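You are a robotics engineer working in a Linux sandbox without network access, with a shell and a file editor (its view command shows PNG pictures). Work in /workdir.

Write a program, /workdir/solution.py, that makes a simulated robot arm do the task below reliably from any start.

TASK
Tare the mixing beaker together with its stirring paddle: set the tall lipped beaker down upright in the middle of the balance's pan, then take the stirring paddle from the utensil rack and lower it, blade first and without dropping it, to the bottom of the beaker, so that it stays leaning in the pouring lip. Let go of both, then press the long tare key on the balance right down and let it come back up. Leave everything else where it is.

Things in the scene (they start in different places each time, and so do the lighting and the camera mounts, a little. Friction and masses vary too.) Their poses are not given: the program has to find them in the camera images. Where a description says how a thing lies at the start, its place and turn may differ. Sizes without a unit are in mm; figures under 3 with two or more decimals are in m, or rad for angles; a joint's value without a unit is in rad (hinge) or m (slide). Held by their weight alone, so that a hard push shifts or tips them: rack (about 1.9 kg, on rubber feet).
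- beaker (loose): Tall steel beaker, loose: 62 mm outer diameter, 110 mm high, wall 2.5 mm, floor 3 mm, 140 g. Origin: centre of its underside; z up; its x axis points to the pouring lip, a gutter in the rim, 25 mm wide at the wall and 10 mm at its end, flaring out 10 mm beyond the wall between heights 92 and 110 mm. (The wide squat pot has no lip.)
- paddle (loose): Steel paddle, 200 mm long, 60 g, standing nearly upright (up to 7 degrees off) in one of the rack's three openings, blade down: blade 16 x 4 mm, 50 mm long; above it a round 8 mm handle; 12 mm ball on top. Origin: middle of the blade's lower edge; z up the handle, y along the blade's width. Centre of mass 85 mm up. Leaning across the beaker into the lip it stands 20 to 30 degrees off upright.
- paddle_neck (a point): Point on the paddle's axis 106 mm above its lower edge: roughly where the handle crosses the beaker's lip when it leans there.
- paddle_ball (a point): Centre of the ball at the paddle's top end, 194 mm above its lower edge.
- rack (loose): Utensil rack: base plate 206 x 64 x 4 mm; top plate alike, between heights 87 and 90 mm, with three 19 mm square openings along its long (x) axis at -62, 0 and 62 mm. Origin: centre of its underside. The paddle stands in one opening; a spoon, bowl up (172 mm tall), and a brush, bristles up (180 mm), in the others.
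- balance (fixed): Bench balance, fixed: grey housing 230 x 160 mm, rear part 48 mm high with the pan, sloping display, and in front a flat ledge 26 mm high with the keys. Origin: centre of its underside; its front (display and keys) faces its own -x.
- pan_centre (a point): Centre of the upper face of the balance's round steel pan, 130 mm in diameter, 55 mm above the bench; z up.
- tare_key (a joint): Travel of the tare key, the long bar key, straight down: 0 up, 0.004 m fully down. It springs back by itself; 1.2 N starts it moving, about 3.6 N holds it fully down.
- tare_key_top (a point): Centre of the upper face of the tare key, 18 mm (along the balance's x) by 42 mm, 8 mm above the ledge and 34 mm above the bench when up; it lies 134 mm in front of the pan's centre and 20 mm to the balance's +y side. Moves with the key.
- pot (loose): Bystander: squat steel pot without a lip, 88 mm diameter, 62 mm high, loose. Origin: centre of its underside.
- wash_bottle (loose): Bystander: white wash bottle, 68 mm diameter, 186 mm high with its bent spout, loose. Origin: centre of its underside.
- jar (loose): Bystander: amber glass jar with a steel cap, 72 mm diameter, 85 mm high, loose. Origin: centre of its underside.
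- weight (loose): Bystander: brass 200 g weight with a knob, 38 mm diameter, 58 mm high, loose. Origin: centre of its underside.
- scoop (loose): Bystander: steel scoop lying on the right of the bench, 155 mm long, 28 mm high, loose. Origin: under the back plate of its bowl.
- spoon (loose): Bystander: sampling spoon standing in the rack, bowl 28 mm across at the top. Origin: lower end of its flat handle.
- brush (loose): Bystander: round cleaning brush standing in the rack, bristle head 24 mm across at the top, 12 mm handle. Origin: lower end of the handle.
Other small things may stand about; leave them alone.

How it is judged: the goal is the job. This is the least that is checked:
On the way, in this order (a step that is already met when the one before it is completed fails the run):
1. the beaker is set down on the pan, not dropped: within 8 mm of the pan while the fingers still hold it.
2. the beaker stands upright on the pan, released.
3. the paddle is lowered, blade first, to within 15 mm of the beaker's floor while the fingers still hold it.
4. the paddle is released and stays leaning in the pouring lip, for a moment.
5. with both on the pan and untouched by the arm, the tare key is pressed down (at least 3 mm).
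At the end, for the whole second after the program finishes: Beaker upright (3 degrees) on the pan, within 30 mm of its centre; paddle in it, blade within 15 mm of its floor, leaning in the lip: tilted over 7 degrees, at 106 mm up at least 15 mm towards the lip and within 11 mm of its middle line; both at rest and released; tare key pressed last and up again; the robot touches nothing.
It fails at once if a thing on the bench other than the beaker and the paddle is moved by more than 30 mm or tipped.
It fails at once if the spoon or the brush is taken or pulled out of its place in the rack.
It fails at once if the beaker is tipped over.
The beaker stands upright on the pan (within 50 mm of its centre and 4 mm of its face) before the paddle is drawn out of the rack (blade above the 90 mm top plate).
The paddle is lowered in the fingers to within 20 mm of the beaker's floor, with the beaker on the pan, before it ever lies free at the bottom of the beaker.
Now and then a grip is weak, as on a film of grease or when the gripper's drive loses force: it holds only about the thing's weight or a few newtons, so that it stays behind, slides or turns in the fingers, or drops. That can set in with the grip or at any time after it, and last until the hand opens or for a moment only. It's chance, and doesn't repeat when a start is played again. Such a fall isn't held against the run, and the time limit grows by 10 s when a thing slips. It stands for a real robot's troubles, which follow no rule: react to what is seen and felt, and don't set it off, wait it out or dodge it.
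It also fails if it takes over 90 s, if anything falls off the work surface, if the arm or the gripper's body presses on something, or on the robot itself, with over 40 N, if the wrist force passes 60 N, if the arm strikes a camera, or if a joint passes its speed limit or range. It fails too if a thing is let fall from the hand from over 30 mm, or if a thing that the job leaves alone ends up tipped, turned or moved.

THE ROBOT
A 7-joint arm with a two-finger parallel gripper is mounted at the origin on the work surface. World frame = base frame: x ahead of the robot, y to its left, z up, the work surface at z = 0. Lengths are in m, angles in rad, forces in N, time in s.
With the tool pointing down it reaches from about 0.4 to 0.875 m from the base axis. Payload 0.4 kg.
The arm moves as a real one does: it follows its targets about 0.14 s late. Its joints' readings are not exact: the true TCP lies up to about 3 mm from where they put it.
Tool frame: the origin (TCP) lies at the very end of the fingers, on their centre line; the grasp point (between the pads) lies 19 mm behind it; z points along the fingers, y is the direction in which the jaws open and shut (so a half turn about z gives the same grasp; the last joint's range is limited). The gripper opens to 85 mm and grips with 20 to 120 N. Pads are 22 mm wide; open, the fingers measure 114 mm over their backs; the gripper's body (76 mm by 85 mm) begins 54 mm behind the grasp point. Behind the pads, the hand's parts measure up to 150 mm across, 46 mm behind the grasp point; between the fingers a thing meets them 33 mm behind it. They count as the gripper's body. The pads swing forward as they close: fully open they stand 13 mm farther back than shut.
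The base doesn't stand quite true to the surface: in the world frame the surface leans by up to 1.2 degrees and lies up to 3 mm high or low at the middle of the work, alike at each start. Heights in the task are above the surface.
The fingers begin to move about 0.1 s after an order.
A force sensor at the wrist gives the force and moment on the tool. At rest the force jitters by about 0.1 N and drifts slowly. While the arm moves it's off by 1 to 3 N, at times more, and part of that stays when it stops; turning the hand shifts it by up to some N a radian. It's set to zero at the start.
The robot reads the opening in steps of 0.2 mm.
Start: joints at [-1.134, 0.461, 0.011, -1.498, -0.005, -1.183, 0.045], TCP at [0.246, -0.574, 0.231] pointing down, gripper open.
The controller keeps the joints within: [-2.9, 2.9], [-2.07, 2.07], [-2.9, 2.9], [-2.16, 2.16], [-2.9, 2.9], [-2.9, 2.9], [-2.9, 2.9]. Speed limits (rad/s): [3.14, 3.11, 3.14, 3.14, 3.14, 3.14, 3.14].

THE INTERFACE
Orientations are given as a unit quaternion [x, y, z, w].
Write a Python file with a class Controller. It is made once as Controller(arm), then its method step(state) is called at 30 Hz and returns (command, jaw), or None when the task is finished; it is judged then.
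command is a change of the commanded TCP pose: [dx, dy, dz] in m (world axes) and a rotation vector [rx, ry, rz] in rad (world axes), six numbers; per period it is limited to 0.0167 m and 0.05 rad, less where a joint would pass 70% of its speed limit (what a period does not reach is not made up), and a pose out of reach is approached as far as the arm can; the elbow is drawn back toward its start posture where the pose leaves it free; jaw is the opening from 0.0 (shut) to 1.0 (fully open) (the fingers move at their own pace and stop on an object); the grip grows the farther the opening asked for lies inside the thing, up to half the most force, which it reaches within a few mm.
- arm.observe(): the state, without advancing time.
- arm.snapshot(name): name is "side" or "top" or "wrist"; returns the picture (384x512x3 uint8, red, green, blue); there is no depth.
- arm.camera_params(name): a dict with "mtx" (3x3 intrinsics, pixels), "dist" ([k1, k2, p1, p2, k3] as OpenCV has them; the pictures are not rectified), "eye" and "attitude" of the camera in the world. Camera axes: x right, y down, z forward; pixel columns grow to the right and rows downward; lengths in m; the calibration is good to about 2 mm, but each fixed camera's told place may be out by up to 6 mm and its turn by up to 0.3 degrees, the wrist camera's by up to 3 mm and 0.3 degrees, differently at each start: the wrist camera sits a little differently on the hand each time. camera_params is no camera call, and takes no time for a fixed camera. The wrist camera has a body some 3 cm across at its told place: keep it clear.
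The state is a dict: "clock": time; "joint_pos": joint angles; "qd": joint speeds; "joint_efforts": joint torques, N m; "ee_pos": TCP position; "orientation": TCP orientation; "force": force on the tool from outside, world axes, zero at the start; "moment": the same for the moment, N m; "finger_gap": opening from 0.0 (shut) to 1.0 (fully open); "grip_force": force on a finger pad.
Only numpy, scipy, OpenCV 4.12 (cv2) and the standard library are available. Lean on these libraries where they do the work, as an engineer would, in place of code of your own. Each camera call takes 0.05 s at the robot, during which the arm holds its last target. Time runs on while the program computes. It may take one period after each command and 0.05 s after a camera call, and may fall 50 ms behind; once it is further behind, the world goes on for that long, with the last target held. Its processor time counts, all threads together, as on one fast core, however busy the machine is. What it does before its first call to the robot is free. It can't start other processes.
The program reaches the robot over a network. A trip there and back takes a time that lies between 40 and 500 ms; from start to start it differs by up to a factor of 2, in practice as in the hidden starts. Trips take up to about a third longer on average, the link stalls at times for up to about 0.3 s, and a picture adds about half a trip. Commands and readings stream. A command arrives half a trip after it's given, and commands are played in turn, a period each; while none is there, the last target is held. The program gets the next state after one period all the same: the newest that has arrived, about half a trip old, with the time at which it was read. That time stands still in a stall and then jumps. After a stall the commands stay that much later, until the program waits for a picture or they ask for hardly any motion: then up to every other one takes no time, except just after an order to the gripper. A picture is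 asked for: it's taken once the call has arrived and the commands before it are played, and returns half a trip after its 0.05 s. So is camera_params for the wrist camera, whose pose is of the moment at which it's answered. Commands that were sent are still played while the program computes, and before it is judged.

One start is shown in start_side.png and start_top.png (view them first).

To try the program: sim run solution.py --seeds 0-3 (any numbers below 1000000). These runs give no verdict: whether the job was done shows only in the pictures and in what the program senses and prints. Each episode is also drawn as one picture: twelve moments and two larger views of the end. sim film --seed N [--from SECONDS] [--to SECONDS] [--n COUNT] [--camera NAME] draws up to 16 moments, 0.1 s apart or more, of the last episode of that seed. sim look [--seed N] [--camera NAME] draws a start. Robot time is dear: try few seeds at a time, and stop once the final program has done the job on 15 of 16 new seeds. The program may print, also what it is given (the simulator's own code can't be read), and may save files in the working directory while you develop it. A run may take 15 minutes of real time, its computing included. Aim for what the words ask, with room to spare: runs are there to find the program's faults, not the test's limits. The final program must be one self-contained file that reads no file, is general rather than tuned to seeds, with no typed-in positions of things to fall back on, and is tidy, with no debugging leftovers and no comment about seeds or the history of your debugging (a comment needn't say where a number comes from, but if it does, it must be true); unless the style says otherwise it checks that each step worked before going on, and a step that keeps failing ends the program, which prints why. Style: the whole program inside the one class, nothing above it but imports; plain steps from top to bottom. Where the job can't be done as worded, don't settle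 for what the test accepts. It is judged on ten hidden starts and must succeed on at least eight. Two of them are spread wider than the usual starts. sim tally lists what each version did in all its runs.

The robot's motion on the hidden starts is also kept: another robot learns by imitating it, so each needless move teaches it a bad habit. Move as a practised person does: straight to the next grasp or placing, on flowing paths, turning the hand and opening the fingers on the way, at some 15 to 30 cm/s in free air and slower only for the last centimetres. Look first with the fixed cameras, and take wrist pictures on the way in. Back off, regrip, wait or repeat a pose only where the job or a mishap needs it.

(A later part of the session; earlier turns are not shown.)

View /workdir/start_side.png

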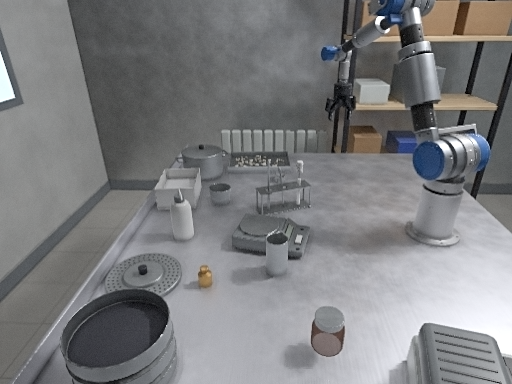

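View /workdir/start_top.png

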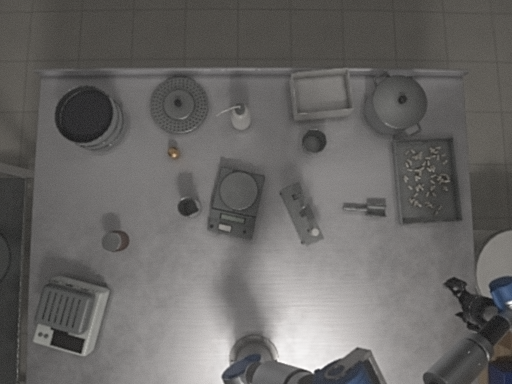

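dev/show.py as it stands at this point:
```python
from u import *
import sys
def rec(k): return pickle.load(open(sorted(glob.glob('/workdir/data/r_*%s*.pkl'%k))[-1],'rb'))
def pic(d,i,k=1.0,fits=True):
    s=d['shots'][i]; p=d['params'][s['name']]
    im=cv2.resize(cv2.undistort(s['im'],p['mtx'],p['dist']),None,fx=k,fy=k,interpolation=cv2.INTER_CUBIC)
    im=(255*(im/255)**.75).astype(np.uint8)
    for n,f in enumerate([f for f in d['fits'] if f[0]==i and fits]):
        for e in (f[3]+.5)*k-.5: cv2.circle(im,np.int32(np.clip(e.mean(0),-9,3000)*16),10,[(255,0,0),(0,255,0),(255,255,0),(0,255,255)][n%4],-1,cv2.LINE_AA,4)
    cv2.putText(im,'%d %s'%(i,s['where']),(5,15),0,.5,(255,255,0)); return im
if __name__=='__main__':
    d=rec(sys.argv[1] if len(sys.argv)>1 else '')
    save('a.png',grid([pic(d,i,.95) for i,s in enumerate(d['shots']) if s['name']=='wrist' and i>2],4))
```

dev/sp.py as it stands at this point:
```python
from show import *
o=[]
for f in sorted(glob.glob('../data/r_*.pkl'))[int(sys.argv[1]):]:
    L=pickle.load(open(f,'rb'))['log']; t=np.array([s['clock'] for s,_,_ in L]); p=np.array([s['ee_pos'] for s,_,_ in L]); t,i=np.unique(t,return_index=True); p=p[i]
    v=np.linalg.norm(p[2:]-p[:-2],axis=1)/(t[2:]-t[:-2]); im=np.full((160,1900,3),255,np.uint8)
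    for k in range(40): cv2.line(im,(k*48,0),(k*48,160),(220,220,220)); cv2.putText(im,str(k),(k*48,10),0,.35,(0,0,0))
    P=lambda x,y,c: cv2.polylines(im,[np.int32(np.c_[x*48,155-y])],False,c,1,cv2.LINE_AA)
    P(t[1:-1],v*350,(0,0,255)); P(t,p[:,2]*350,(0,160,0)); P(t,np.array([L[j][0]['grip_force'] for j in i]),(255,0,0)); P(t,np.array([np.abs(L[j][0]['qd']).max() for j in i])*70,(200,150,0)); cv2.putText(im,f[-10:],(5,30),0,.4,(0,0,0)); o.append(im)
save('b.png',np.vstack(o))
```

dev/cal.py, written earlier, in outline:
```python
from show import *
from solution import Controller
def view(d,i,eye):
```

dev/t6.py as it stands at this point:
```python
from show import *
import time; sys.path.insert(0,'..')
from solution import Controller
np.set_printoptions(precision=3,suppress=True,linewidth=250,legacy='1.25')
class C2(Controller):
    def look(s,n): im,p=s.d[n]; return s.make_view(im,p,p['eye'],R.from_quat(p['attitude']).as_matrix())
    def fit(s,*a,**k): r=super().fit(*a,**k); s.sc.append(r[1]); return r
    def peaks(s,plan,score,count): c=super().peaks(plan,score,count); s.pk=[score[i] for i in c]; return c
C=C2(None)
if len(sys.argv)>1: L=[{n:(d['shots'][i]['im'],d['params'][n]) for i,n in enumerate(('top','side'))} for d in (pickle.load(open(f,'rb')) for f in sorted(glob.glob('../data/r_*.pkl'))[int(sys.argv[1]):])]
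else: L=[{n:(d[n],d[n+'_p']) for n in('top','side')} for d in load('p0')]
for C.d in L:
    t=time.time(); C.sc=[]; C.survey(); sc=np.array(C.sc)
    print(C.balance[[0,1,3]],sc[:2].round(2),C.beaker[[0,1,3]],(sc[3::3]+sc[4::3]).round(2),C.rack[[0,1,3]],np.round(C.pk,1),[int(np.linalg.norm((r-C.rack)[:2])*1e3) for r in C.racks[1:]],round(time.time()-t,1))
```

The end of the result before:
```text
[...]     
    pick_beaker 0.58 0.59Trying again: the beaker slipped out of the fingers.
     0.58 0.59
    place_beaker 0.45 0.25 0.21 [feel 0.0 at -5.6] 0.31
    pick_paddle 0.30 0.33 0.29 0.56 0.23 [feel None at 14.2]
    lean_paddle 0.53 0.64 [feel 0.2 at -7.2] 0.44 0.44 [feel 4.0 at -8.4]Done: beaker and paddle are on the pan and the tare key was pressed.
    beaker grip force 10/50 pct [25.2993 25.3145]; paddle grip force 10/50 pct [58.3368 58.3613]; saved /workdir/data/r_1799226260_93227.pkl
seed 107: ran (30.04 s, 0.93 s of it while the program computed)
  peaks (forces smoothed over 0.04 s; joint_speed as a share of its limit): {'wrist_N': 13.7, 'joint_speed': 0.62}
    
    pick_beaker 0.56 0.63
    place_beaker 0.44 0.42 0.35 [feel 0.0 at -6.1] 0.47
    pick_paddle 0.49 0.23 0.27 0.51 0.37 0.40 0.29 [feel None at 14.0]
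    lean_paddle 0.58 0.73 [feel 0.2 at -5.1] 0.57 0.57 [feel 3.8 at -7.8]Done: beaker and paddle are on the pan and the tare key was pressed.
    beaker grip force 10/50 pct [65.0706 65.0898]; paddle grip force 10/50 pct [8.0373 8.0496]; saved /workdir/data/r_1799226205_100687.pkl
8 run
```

```bash
cd /workdir/dev; python - <<'E'
from show import *
o=[]
for k in ('92331','98103','93227','100687','99718'):
    d=rec(k)
    for i in (-6,-4,-2,-1): o.append(pic(d,i%len(d['shots']),.93,i==-6 or i==-4)); cv2.putText(o[-1],k,(300,15),0,.5,(255,255,0))
save('a.png',grid(o,4))
E
python sp.py -8; python - <<'E'
from show import *
np.set_printoptions(precision=1,suppress=True,linewidth=200)
for k in ('94429','92331'):
    d=rec(k); t=d['shots'][4]['st']['clock']; print(k,[(f[1]-f[4])[:3]*1e3 for f in d['fits'] if f[0] in(4,5)])
    print([(round(s['ee_pos'][2]*1e3,1),round(float(s['force'][2]),1),int(s['grip_force'])) for s,_,_ in d['log'][::3] if t<s['clock']<t+2.6].__repr__().replace('np.float64',''))
E
```

View /workdir/pics/a.png

View /workdir/pics/b.png

```text
94429 [array([-7.4, -8.4,  0. ]), array([ 0.9,  0.5, -0.2]), array([-0.9, -0.1, 13.5]), array([-0.1,  0.8,  0. ])]
[((168.9), -1.5, 65), ((168.8), -1.5, 65), ((168.4), -1.4, 65), ((166.6), -0.8, 65), ((160.0), -1.5, 65), ((151.8), -2.6, 65), ((146.2), -1.9, 65), ((144.2), -1.6, 65), ((143.9), -1.6, 65), ((143.4), -1.5, 65), ((142.6), -1.6, 65), ((141.7), -1.5, 65), ((141.0), -1.4, 65), ((140.2), -1.5, 65), ((139.4), -1.5, 65), ((138.7), -1.3, 65), ((138.0), 1.8, 65), ((138.0), 5.8, 65), ((138.0), 5.2, 65), ((137.8), -0.1, 0), ((137.9), 0.1, 0), ((137.9), 0.1, 0), ((138.6), 0.1, 0)]
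92331 [array([-2.4, -4.2,  0. ]), array([-0.3,  2.8, -1.6]), array([2.6, 2.5, 1.5]), array([1.7, 0.4, 0. ])]
[((170.2), -1.2, 67), ((170.2), -1.0, 67), ((170.0), -0.9, 67), ((168.2), -0.9, 67), ((163.9), -1.3, 67), ((158.7), -1.2, 67), ((155.8), -1.4, 67), ((154.8), -1.0, 67), ((153.8), -1.0, 67), ((152.8), -1.2, 67), ((151.7), -1.1, 67), ((150.7), -1.2, 67), ((149.8), -1.3, 67), ((148.8), -0.9, 67), ((147.9), -1.1, 67), ((147.0), -1.1, 67), ((146.3), -1.2, 67), ((145.2), -0.8, 67), ((143.8), -1.0, 67), ((142.7), -0.9, 67), ((141.6), -0.9, 67), ((140.3), -1.0, 67), ((139.5), 5.0, 68), ((139.4), 10.0, 68), ((138.9), -1.2, 0)]
```

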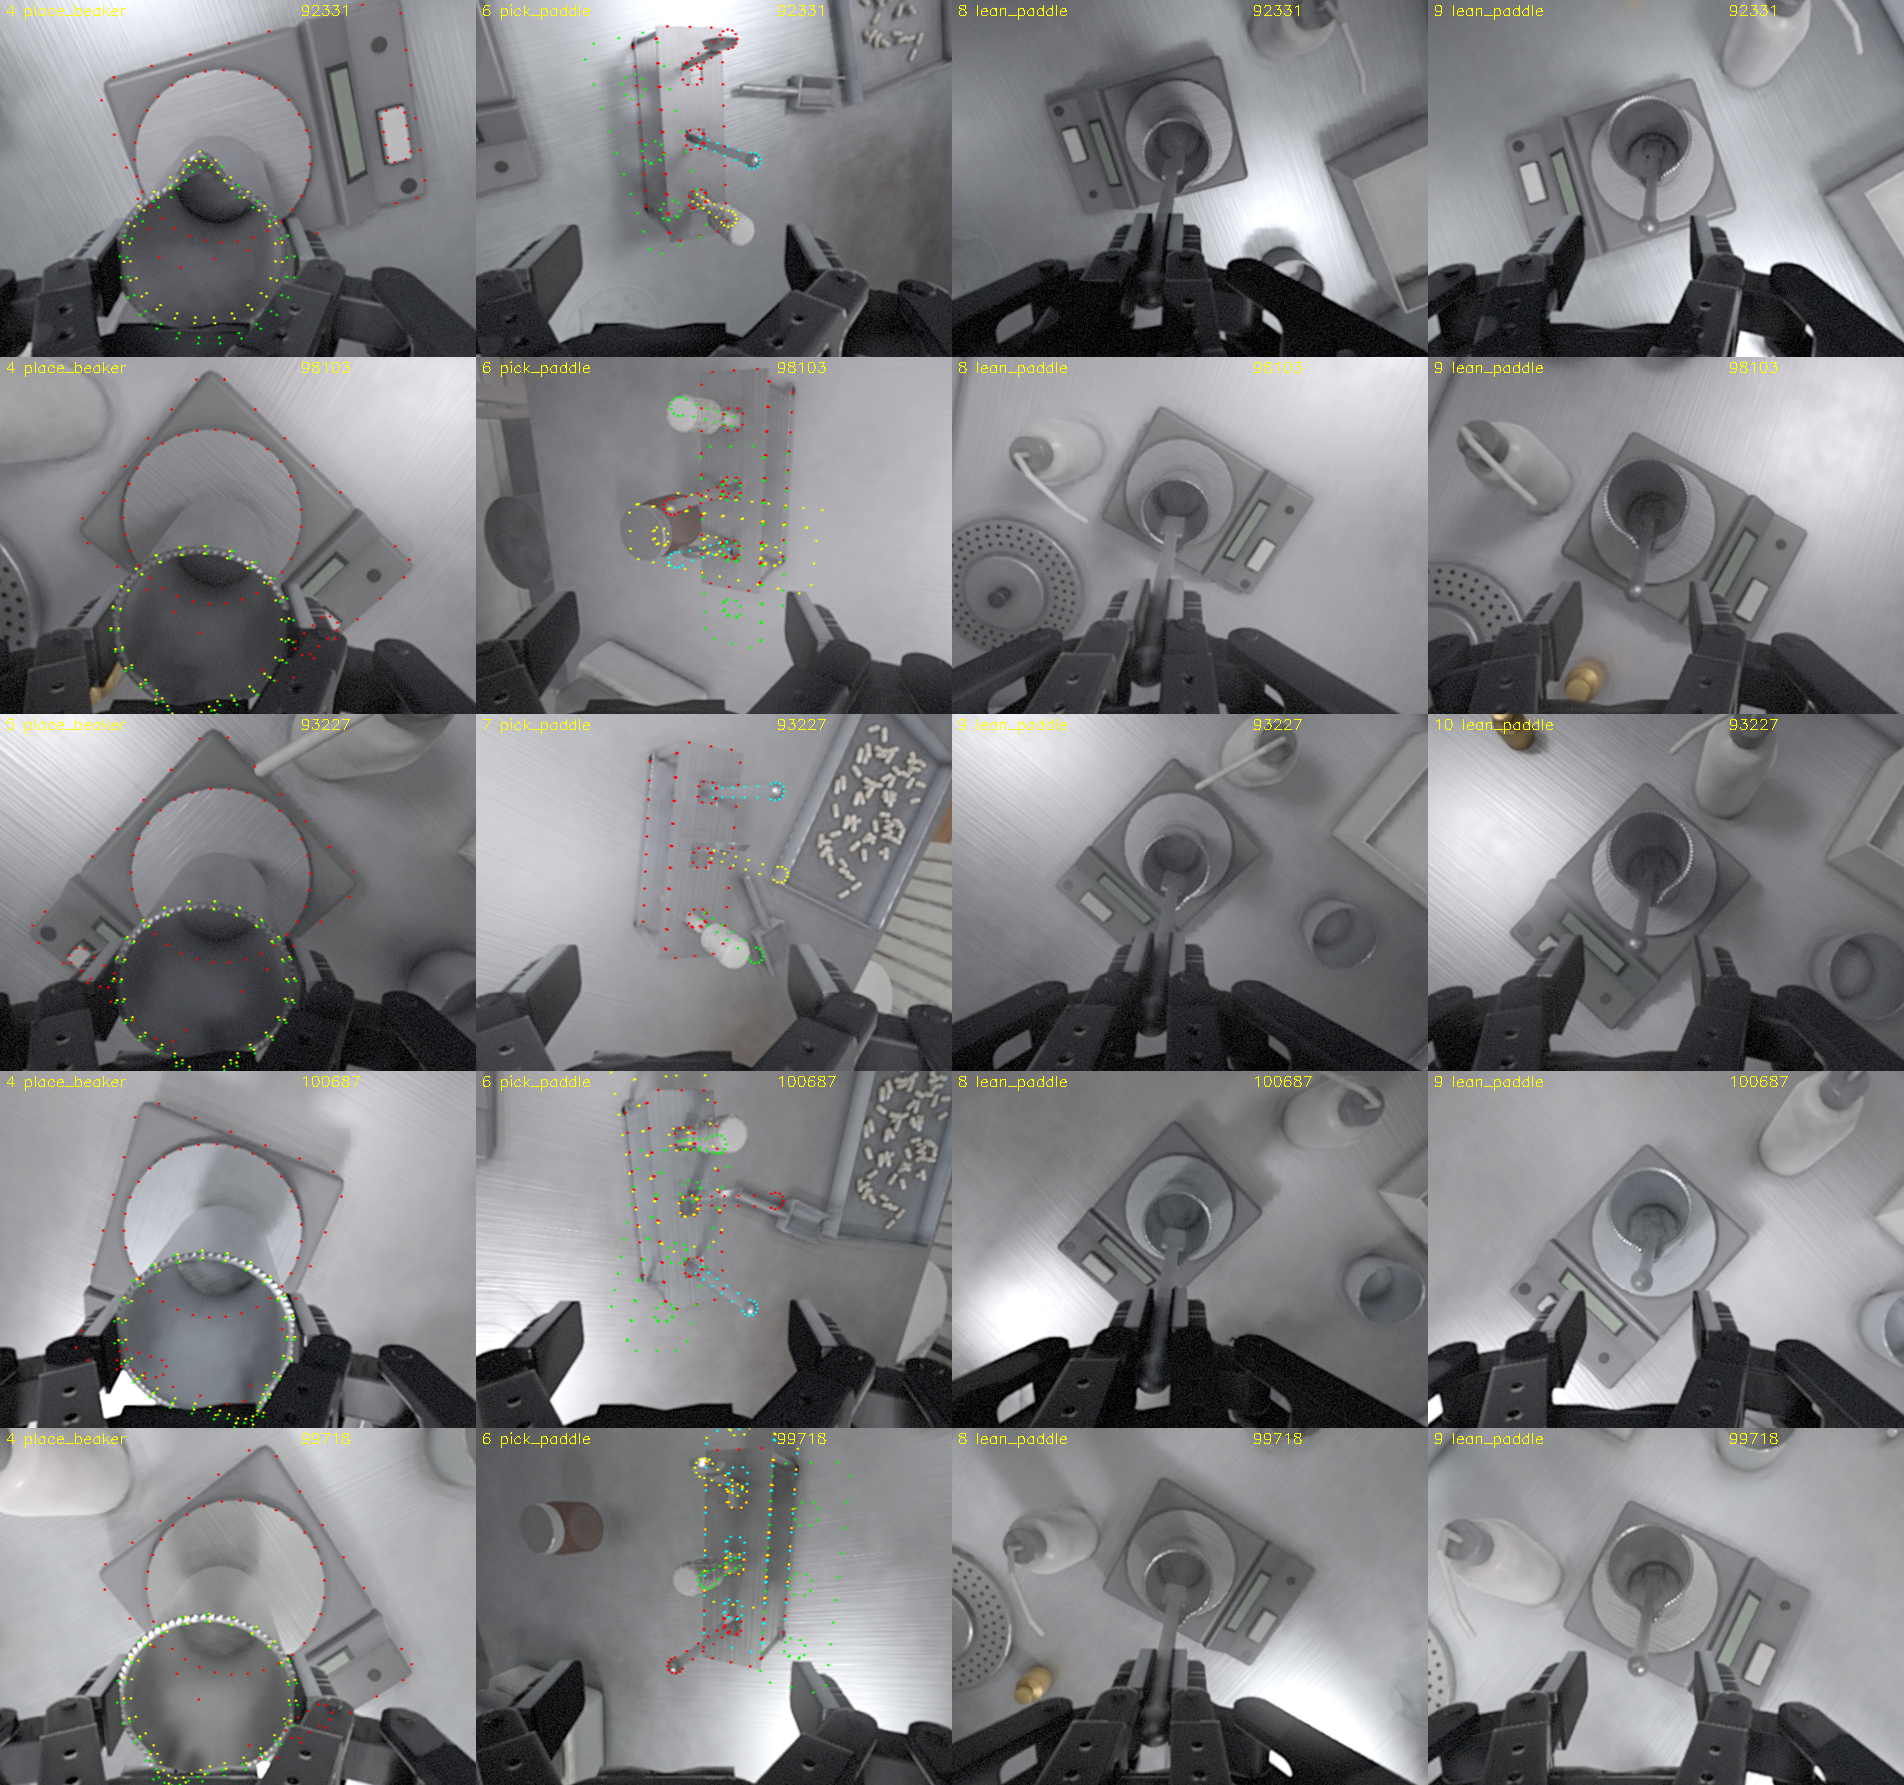

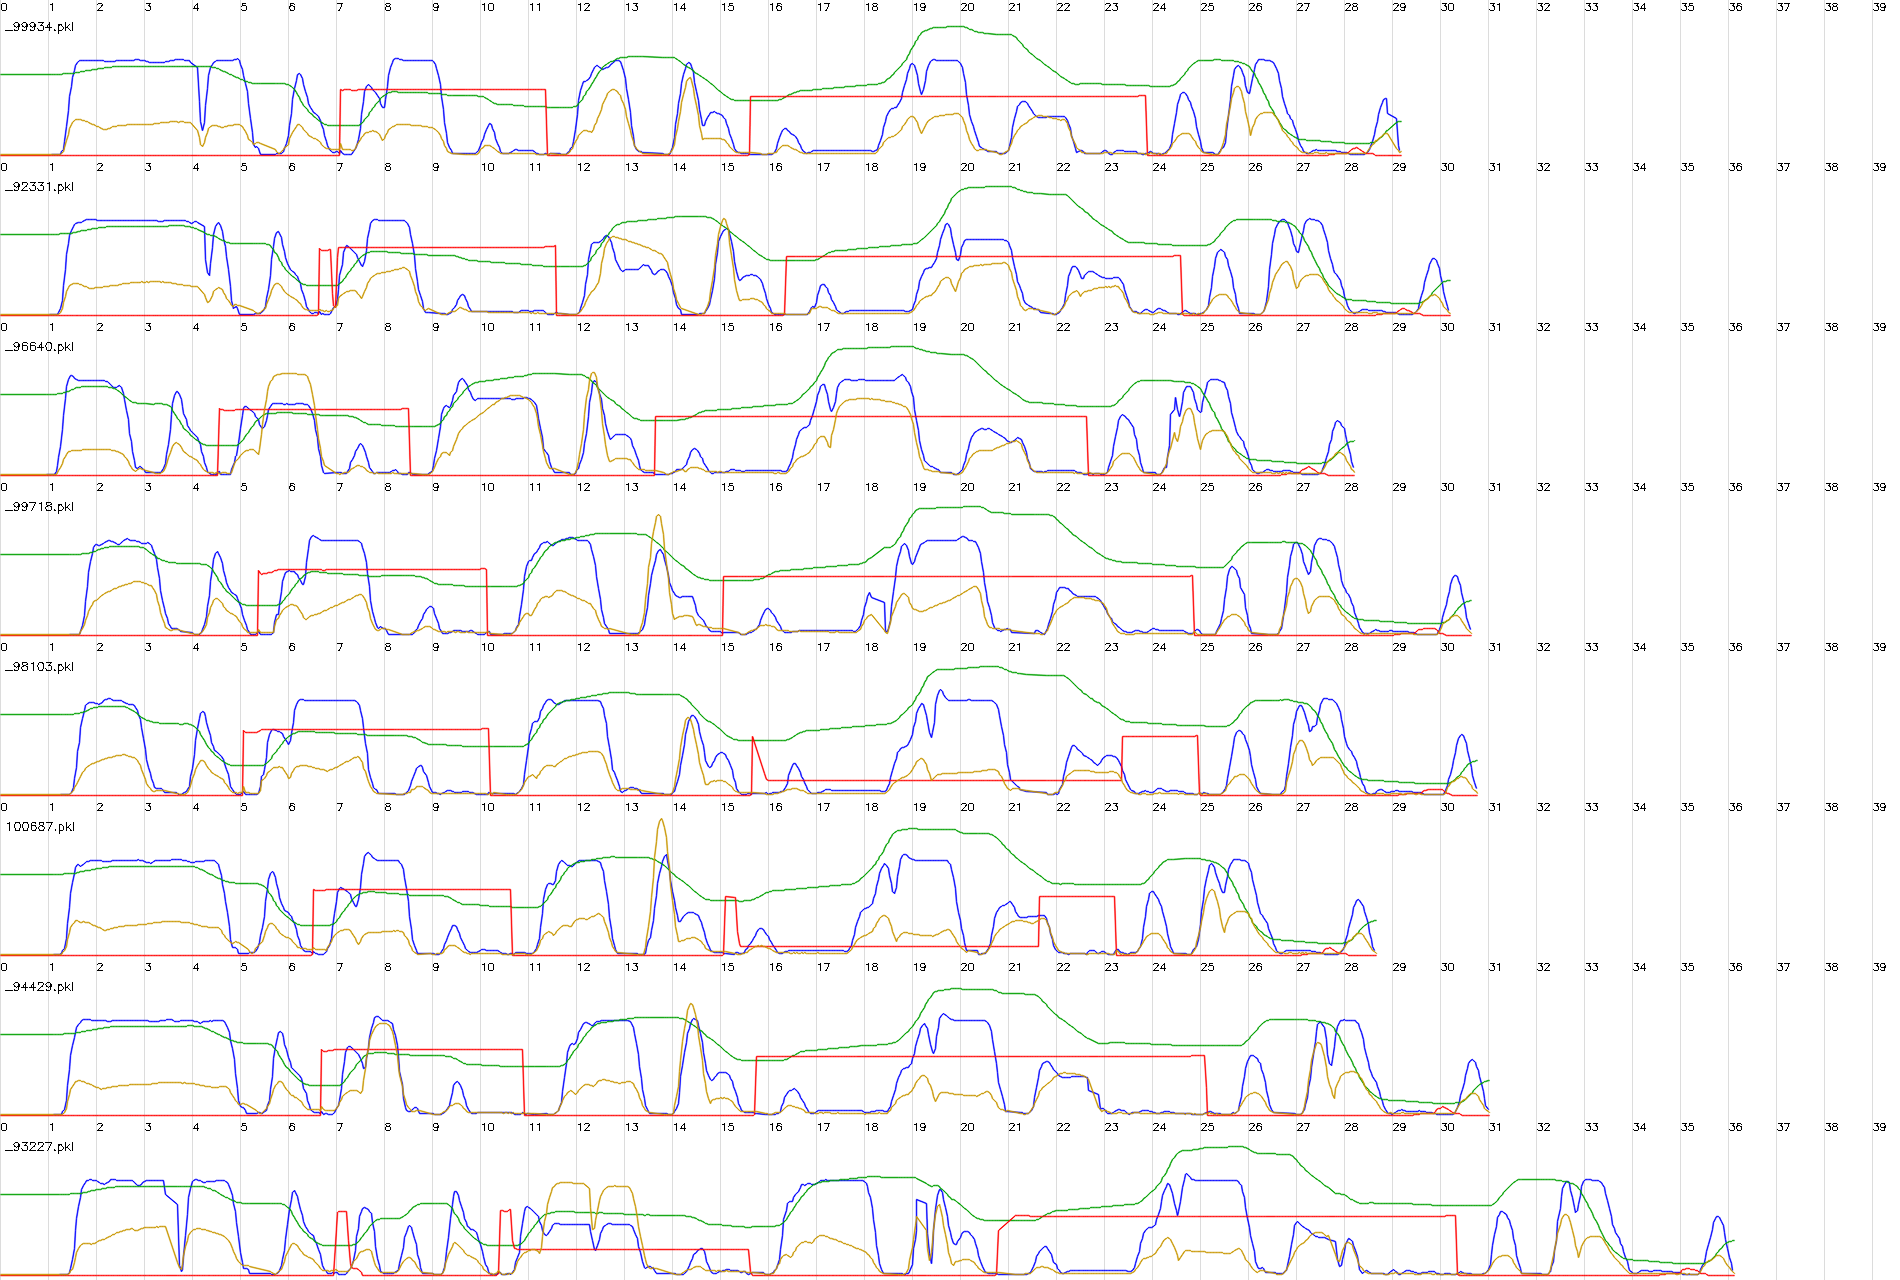

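```bash
cd /workdir/dev; cat > t11.py <<'E'
from cal import *
import copy
np.set_printoptions(precision=2,suppress=True,linewidth=250,legacy='1.25')
eyes=pickle.load(open('eyes.pkl','rb')); B=C.BENCH; rng=np.random.default_rng(1)
def mk(c0):
    def score(views, model, trials):
        total=0
        for view in views:
            edges, signs = model(trials, view.eye); a,al=C.slopes(view,C.project(view,edges))
            total=total+np.abs(a/(np.abs(a)+2*np.abs(al)+c0)).mean(-1)
        return total/len(views)
    return score
seen=set()
for n,d in enumerate(D):
    eye=eyes[n] if n<7 else d['mount'][0]
    f=[f for f in d['fits'] if len(f[1])==(4 if n<7 else 3) and abs(f[1]).max()<.03 and f[0]>3]
    key=d['shots'][0]['im'][::8,::8].sum()
    if not f or key in seen: continue
    seen.add(key); i=f[0][0]
    g=max((f for f in d['fits'] if f[0]==i and f[1][0]>.2),key=lambda f:f[2])[1]; g=np.r_[g[:2],B,g[3]]
    v=view(d,i,eye); out=[]
    for c0 in (3.,1.2):
        C.score=mk(c0); rack,s=C.fit_rack(v,g,.004,.02); E=[]
        for k in range(5):
            r,s2=C.fit_rack(v,g+rng.uniform(-1,1,4)*[.012,.012,0,.06],.016,.08); E.append(np.linalg.norm((r-rack)[:2])*1e3)
        u,w=C.axes(g[3]); wrong=max(C.fit_rack(v,g+np.r_[o,0],.016,.08)[1] for o in (.025*w,-.025*w,.025*u,-.025*u))
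        out.append('%.2f wrong %.2f err %s'%(s,wrong,np.round(E,0)))
    print(n,*out,sep=' | ')
E
OMP_NUM_THREADS=1 python t11.py; OMP_NUM_THREADS=1 python t6.py -8
```

```text
0 | 0.42 wrong 0.34 err [0. 0. 0. 0. 0.] | 0.54 wrong 0.45 err [0. 0. 0. 0. 0.]
1 | 0.42 wrong 0.34 err [0. 0. 0. 0. 0.] | 0.53 wrong 0.45 err [0. 0. 0. 0. 0.]
2 | 0.41 wrong 0.31 err [0. 0. 0. 0. 0.] | 0.53 wrong 0.43 err [0. 0. 0. 0. 1.]
3 | 0.40 wrong 0.34 err [0. 0. 0. 0. 0.] | 0.52 wrong 0.45 err [0. 0. 0. 0. 0.]
4 | 0.52 wrong 0.41 err [0. 0. 0. 0. 0.] | 0.62 wrong 0.52 err [0. 0. 0. 0. 0.]
5 | 0.48 wrong 0.44 err [0. 0. 0. 0. 0.] | 0.55 wrong 0.51 err [0. 2. 0. 0. 0.]
6 | 0.46 wrong 0.36 err [0. 0. 0. 0. 0.] | 0.58 wrong 0.48 err [0. 0. 0. 0. 0.]
7 | 0.49 wrong 0.43 err [0. 0. 0. 0. 0.] | 0.58 wrong 0.53 err [0. 0. 1. 0. 0.]
8 | 0.53 wrong 0.41 err [0. 0. 0. 0. 0.] | 0.64 wrong 0.51 err [0. 0. 0. 0. 0.]
9 | 0.41 wrong 0.33 err [0. 0. 0. 0. 0.] | 0.52 wrong 0.43 err [0. 0. 0. 0. 0.]
10 | 0.44 wrong 0.36 err [0. 0. 0. 0. 0.] | 0.56 wrong 0.45 err [0. 0. 0. 0. 0.]
16 | 0.46 wrong 0.37 err [0. 0. 0. 0. 0.] | 0.57 wrong 0.43 err [0. 0. 0. 0. 0.]
18 | 0.52 wrong 0.40 err [0. 0. 0. 0. 0.] | 0.60 wrong 0.49 err [0. 0. 0. 0. 0.]
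19 | 0.49 wrong 0.40 err [0. 0. 0. 0. 0.] | 0.58 wrong 0.47 err [0. 0. 0. 0. 0.]
20 | 0.50 wrong 0.40 err [0. 0. 0. 0. 0.] | 0.60 wrong 0.48 err [0. 0. 0. 0. 0.]
21 | 0.48 wrong 0.38 err [0. 0. 0. 0. 0.] | 0.58 wrong 0.48 err [1. 0. 0. 0. 0.]
22 | 0.34 wrong 0.29 err [0. 0. 0. 0. 0.] | 0.45 wrong 0.41 err [0. 0. 0. 0. 0.]
23 | 0.49 wrong 0.37 err [1. 0. 0. 1. 0.] | 0.61 wrong 0.48 err [0. 0. 0. 0. 0.]
24 | 0.45 wrong 0.34 err [0. 0. 0. 0. 0.] | 0.57 wrong 0.46 err [0. 0. 0. 0. 0.]
25 | 0.40 wrong 0.34 err [0. 0. 0. 0. 0.] | 0.53 wrong 0.45 err [0. 0. 0. 0. 0.]
[0.629 0.05  0.045] [0.68 0.19] [ 0.501  0.349 -2.225] [1.36 0.46 0.61 0.58] [ 0.576 -0.2   -0.244] [3.  2.1 2.  1.9 1.8] [49, 45, 60, 345] 2.5
[ 0.674 -0.03  -0.103] [0.71 0.32] [ 0.56   0.239 -0.688] [1.18 0.82 0.49 0.74] [ 0.516 -0.24  -0.244] [3.2 2.3 2.3 2.1 2.1] [409, 48, 374, 439] 2.3
[ 0.586 -0.1   -0.229] [0.64 0.29] [ 0.486 -0.314 -0.663] [0.95 0.63 0.67 0.62] [0.464 0.344 0.035] [2.4 2.1 2.1 2.  2. ] [736, 788, 82, 756] 2.3
[ 0.695 -0.005  0.18 ] [0.71 0.33] [ 0.401 -0.211  1.255] [1.3  0.7  0.5  0.67] [ 0.428  0.2   -0.175] [3.3 2.3 2.2 2.1 2.1] [65, 69, 94, 36] 2.1
[ 0.707  0.052 -0.187] [0.68 0.27] [ 0.42  -0.265  1.914] [1.44 0.65 0.62 0.69] [ 0.548  0.424 -0.035] [3.  2.2 2.  1.9 1.9] [48, 78, 789, 99] 2.3
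[ 0.621 -0.005  0.117] [0.69 0.24] [ 0.501  0.249 -1.623] [1.13 0.66 0.31 0.4 ] [ 0.472 -0.268  0.244] [2.6 2.1 2.1 2.  1.9] [48, 53, 133, 91] 2.3
[ 0.611  0.121 -0.005] [0.73 0.24] [ 0.522  0.292 -2.917] [1.25 0.58 0.75 0.61] [ 0.404 -0.204  0.105] [2.1 1.9 1.9 1.9 1.7] [350, 368, 395, 496] 1.9
[ 0.695 -0.007 -0.064] [0.69 0.29] [0.528 0.207 1.781] [1.32 0.61 0.63 0.38] [ 0.44  -0.36   0.524] [2.4 2.1 2.1 2.  1.9] [509, 87, 559, 435] 2.1
```

```bash
cd /workdir/dev; cat > t12.py <<'E'
import sys; sys.argv=sys.argv[:1]
src=open('t6.py').read(); exec(src[:src.index('for C.d in L')])
L+=[{n:(d['shots'][i]['im'],d['params'][n]) for i,n in enumerate(('top','side'))} for d in (pickle.load(open(f,'rb')) for f in sorted(glob.glob('../data/r_*.pkl'))[-8:])]
np.set_printoptions(precision=2)
for C.d in L:
    C.sc=[]; C.survey(); pk=np.array(C.pk); top,side=C.look('top'),C.look('side'); F=[]
    for r in C.racks:
        a,s1=C.fit([top],C.rack_model(r,top.eye),r,[.006,.006,0,.05],200)
        ball=lambda sl: C.fit([top],C.rigid((C.arc(.012,.18,12),0)),np.r_[C.placed([sl,0,0],a),0],[.012,.012,0,0],100)[1]
        F.append([s1,C.fit([side],C.rack_model(r,side.eye),a,[.01,.02,0,.02],300)[1],max(map(ball,C.SLOTS))])
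    F=np.array(F).T; print(pk,*F,[int(np.linalg.norm((r-C.rack)[:2])*1e3) for r in C.racks[1:]])
E
OMP_NUM_THREADS=1 python t12.py
```

```text
[2.36 1.87 1.86 1.78 1.71] [0.46 0.2  0.34 0.21 0.36] [0.35 0.4  0.37 0.34 0.32] [0.66 0.47 0.38 0.44 0.4 ] [215, 288, 322, 48]
[2.65 2.08 2.02 1.95 1.87] [0.38 0.34 0.41 0.25 0.29] [0.44 0.39 0.43 0.34 0.43] [0.61 0.41 0.45 0.39 0.36] [196, 324, 56, 290]
[2.61 2.19 2.11 2.01 1.93] [0.31 0.31 0.24 0.33 0.38] [0.45 0.36 0.4  0.34 0.36] [0.69 0.43 0.28 0.4  0.4 ] [103, 44, 508, 540]
[2.07 2.03 1.95 1.94 1.89] [0.26 0.33 0.29 0.23 0.24] [0.34 0.36 0.36 0.27 0.36] [0.44 0.67 0.47 0.39 0.34] [32, 404, 85, 492]
[2.71 2.4  2.06 2.05 1.91] [0.48 0.35 0.21 0.21 0.29] [0.45 0.41 0.39 0.34 0.36] [0.57 0.43 0.32 0.39 0.51] [44, 142, 311, 244]
[2.83 2.05 1.96 1.95 1.9 ] [0.46 0.4  0.36 0.49 0.3 ] [0.49 0.31 0.4  0.31 0.44] [0.62 0.44 0.43 0.45 0.44] [78, 36, 68, 798]
[2.86 1.87 1.84 1.83 1.82] [0.35 0.26 0.28 0.27 0.31] [0.42 0.33 0.31 0.25 0.46] [0.62 0.4  0.36 0.38 0.51] [82, 592, 391, 855]
[2.69 2.12 2.03 2.01 1.97] [0.46 0.42 0.31 0.32 0.31] [0.39 0.28 0.36 0.34 0.32] [0.65 0.43 0.34 0.33 0.43] [388, 284, 206, 49]
[3.24 2.07 1.89 1.84 1.82] [0.31 0.32 0.3  0.18 0.28] [0.46 0.4  0.31 0.32 0.29] [0.66 0.44 0.34 0.32 0.47] [756, 662, 97, 467]
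[2.45 2.04 1.95 1.94 1.85] [0.43 0.23 0.22 0.26 0.3 ] [0.37 0.25 0.28 0.27 0.28] [0.66 0.38 0.66 0.23 0.43] [611, 91, 786, 34]
[2.86 1.94 1.92 1.89 1.82] [0.37 0.28 0.32 0.25 0.25] [0.41 0.33 0.33 0.3  0.3 ] [0.7  0.7  0.37 0.28 0.7 ] [68, 100, 62, 43]
[2.53 1.87 1.74 1.74 1.71] [0.44 0.21 0.3  0.24 0.31] [0.46 0.25 0.36 0.31 0.37] [0.71 0.34 0.39 0.31 0.35] [76, 789, 462, 36]
[3.34 2.46 2.35 2.34 2.33] [0.45 0.32 0.46 0.28 0.27] [0.46 0.33 0.47 0.38 0.38] [0.48 0.42 0.61 0.35 0.37] [76, 272, 91, 104]
[2.52 2.19 1.96 1.8  1.79] [0.39 0.27 0.19 0.17 0.17] [0.36 0.35 0.31 0.32 0.33] [0.56 0.35 0.56 0.33 0.17] [32, 76, 56, 203]
[3.12 1.86 1.76 1.75 1.74] [0.42 0.2  0.21 0.19 0.23] [0.45 0.28 0.29 0.33 0.34] [0.7  0.49 0.35 0.44 0.45] [90, 532, 91, 101]
[3.52 2.26 2.03 2.01 2.01] [0.46 0.33 0.23 0.23 0.3 ] [0.55 0.44 0.33 0.31 0.43] [0.47 0.37 0.34 0.32 0.49] [48, 96, 75, 44]
[2.98 2.11 2.01 1.92 1.83] [0.46 0.33 0.28 0.31 0.25] [0.37 0.34 0.29 0.26 0.34] [0.68 0.38 0.68 0.33 0.47] [49, 45, 60, 345]
[3.24 2.29 2.27 2.11 2.09] [0.56 0.29 0.32 0.23 0.24] [0.4  0.4  0.33 0.3  0.29] [0.4  0.38 0.4  0.39 0.29] [409, 48, 374, 439]
[2.35 2.08 2.07 2.04 2.04] [0.4  0.28 0.25 0.27 0.3 ] [0.45 0.36 0.37 0.31 0.37] [0.44 0.32 0.45 0.37 0.32] [736, 788, 82, 756]
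[3.29 2.26 2.21 2.09 2.08] [0.33 0.27 0.36 0.27 0.33] [0.5  0.36 0.46 0.3  0.45] [0.75 0.28 0.38 0.47 0.35] [65, 69, 94, 36]
[3.02 2.18 2.   1.91 1.9 ] [0.34 0.27 0.26 0.29 0.26] [0.49 0.37 0.38 0.23 0.36] [0.69 0.36 0.34 0.37 0.3 ] [48, 78, 789, 99]
[2.56 2.12 2.08 2.05 1.94] [0.4  0.25 0.33 0.18 0.21] [0.37 0.34 0.38 0.29 0.27] [0.68 0.49 0.68 0.23 0.41] [48, 53, 133, 91]
[2.11 1.95 1.86 1.85 1.68] [0.36 0.34 0.35 0.32 0.29] [0.36 0.46 0.5  0.49 0.21] [0.66 0.37 0.38 0.4  0.53] [350, 368, 395, 496]
[2.42 2.08 2.07 1.98 1.9 ] [0.28 0.35 0.22 0.37 0.36] [0.38 0.35 0.38 0.31 0.25] [0.71 0.39 0.32 0.59 0.48] [509, 87, 559, 435]
```

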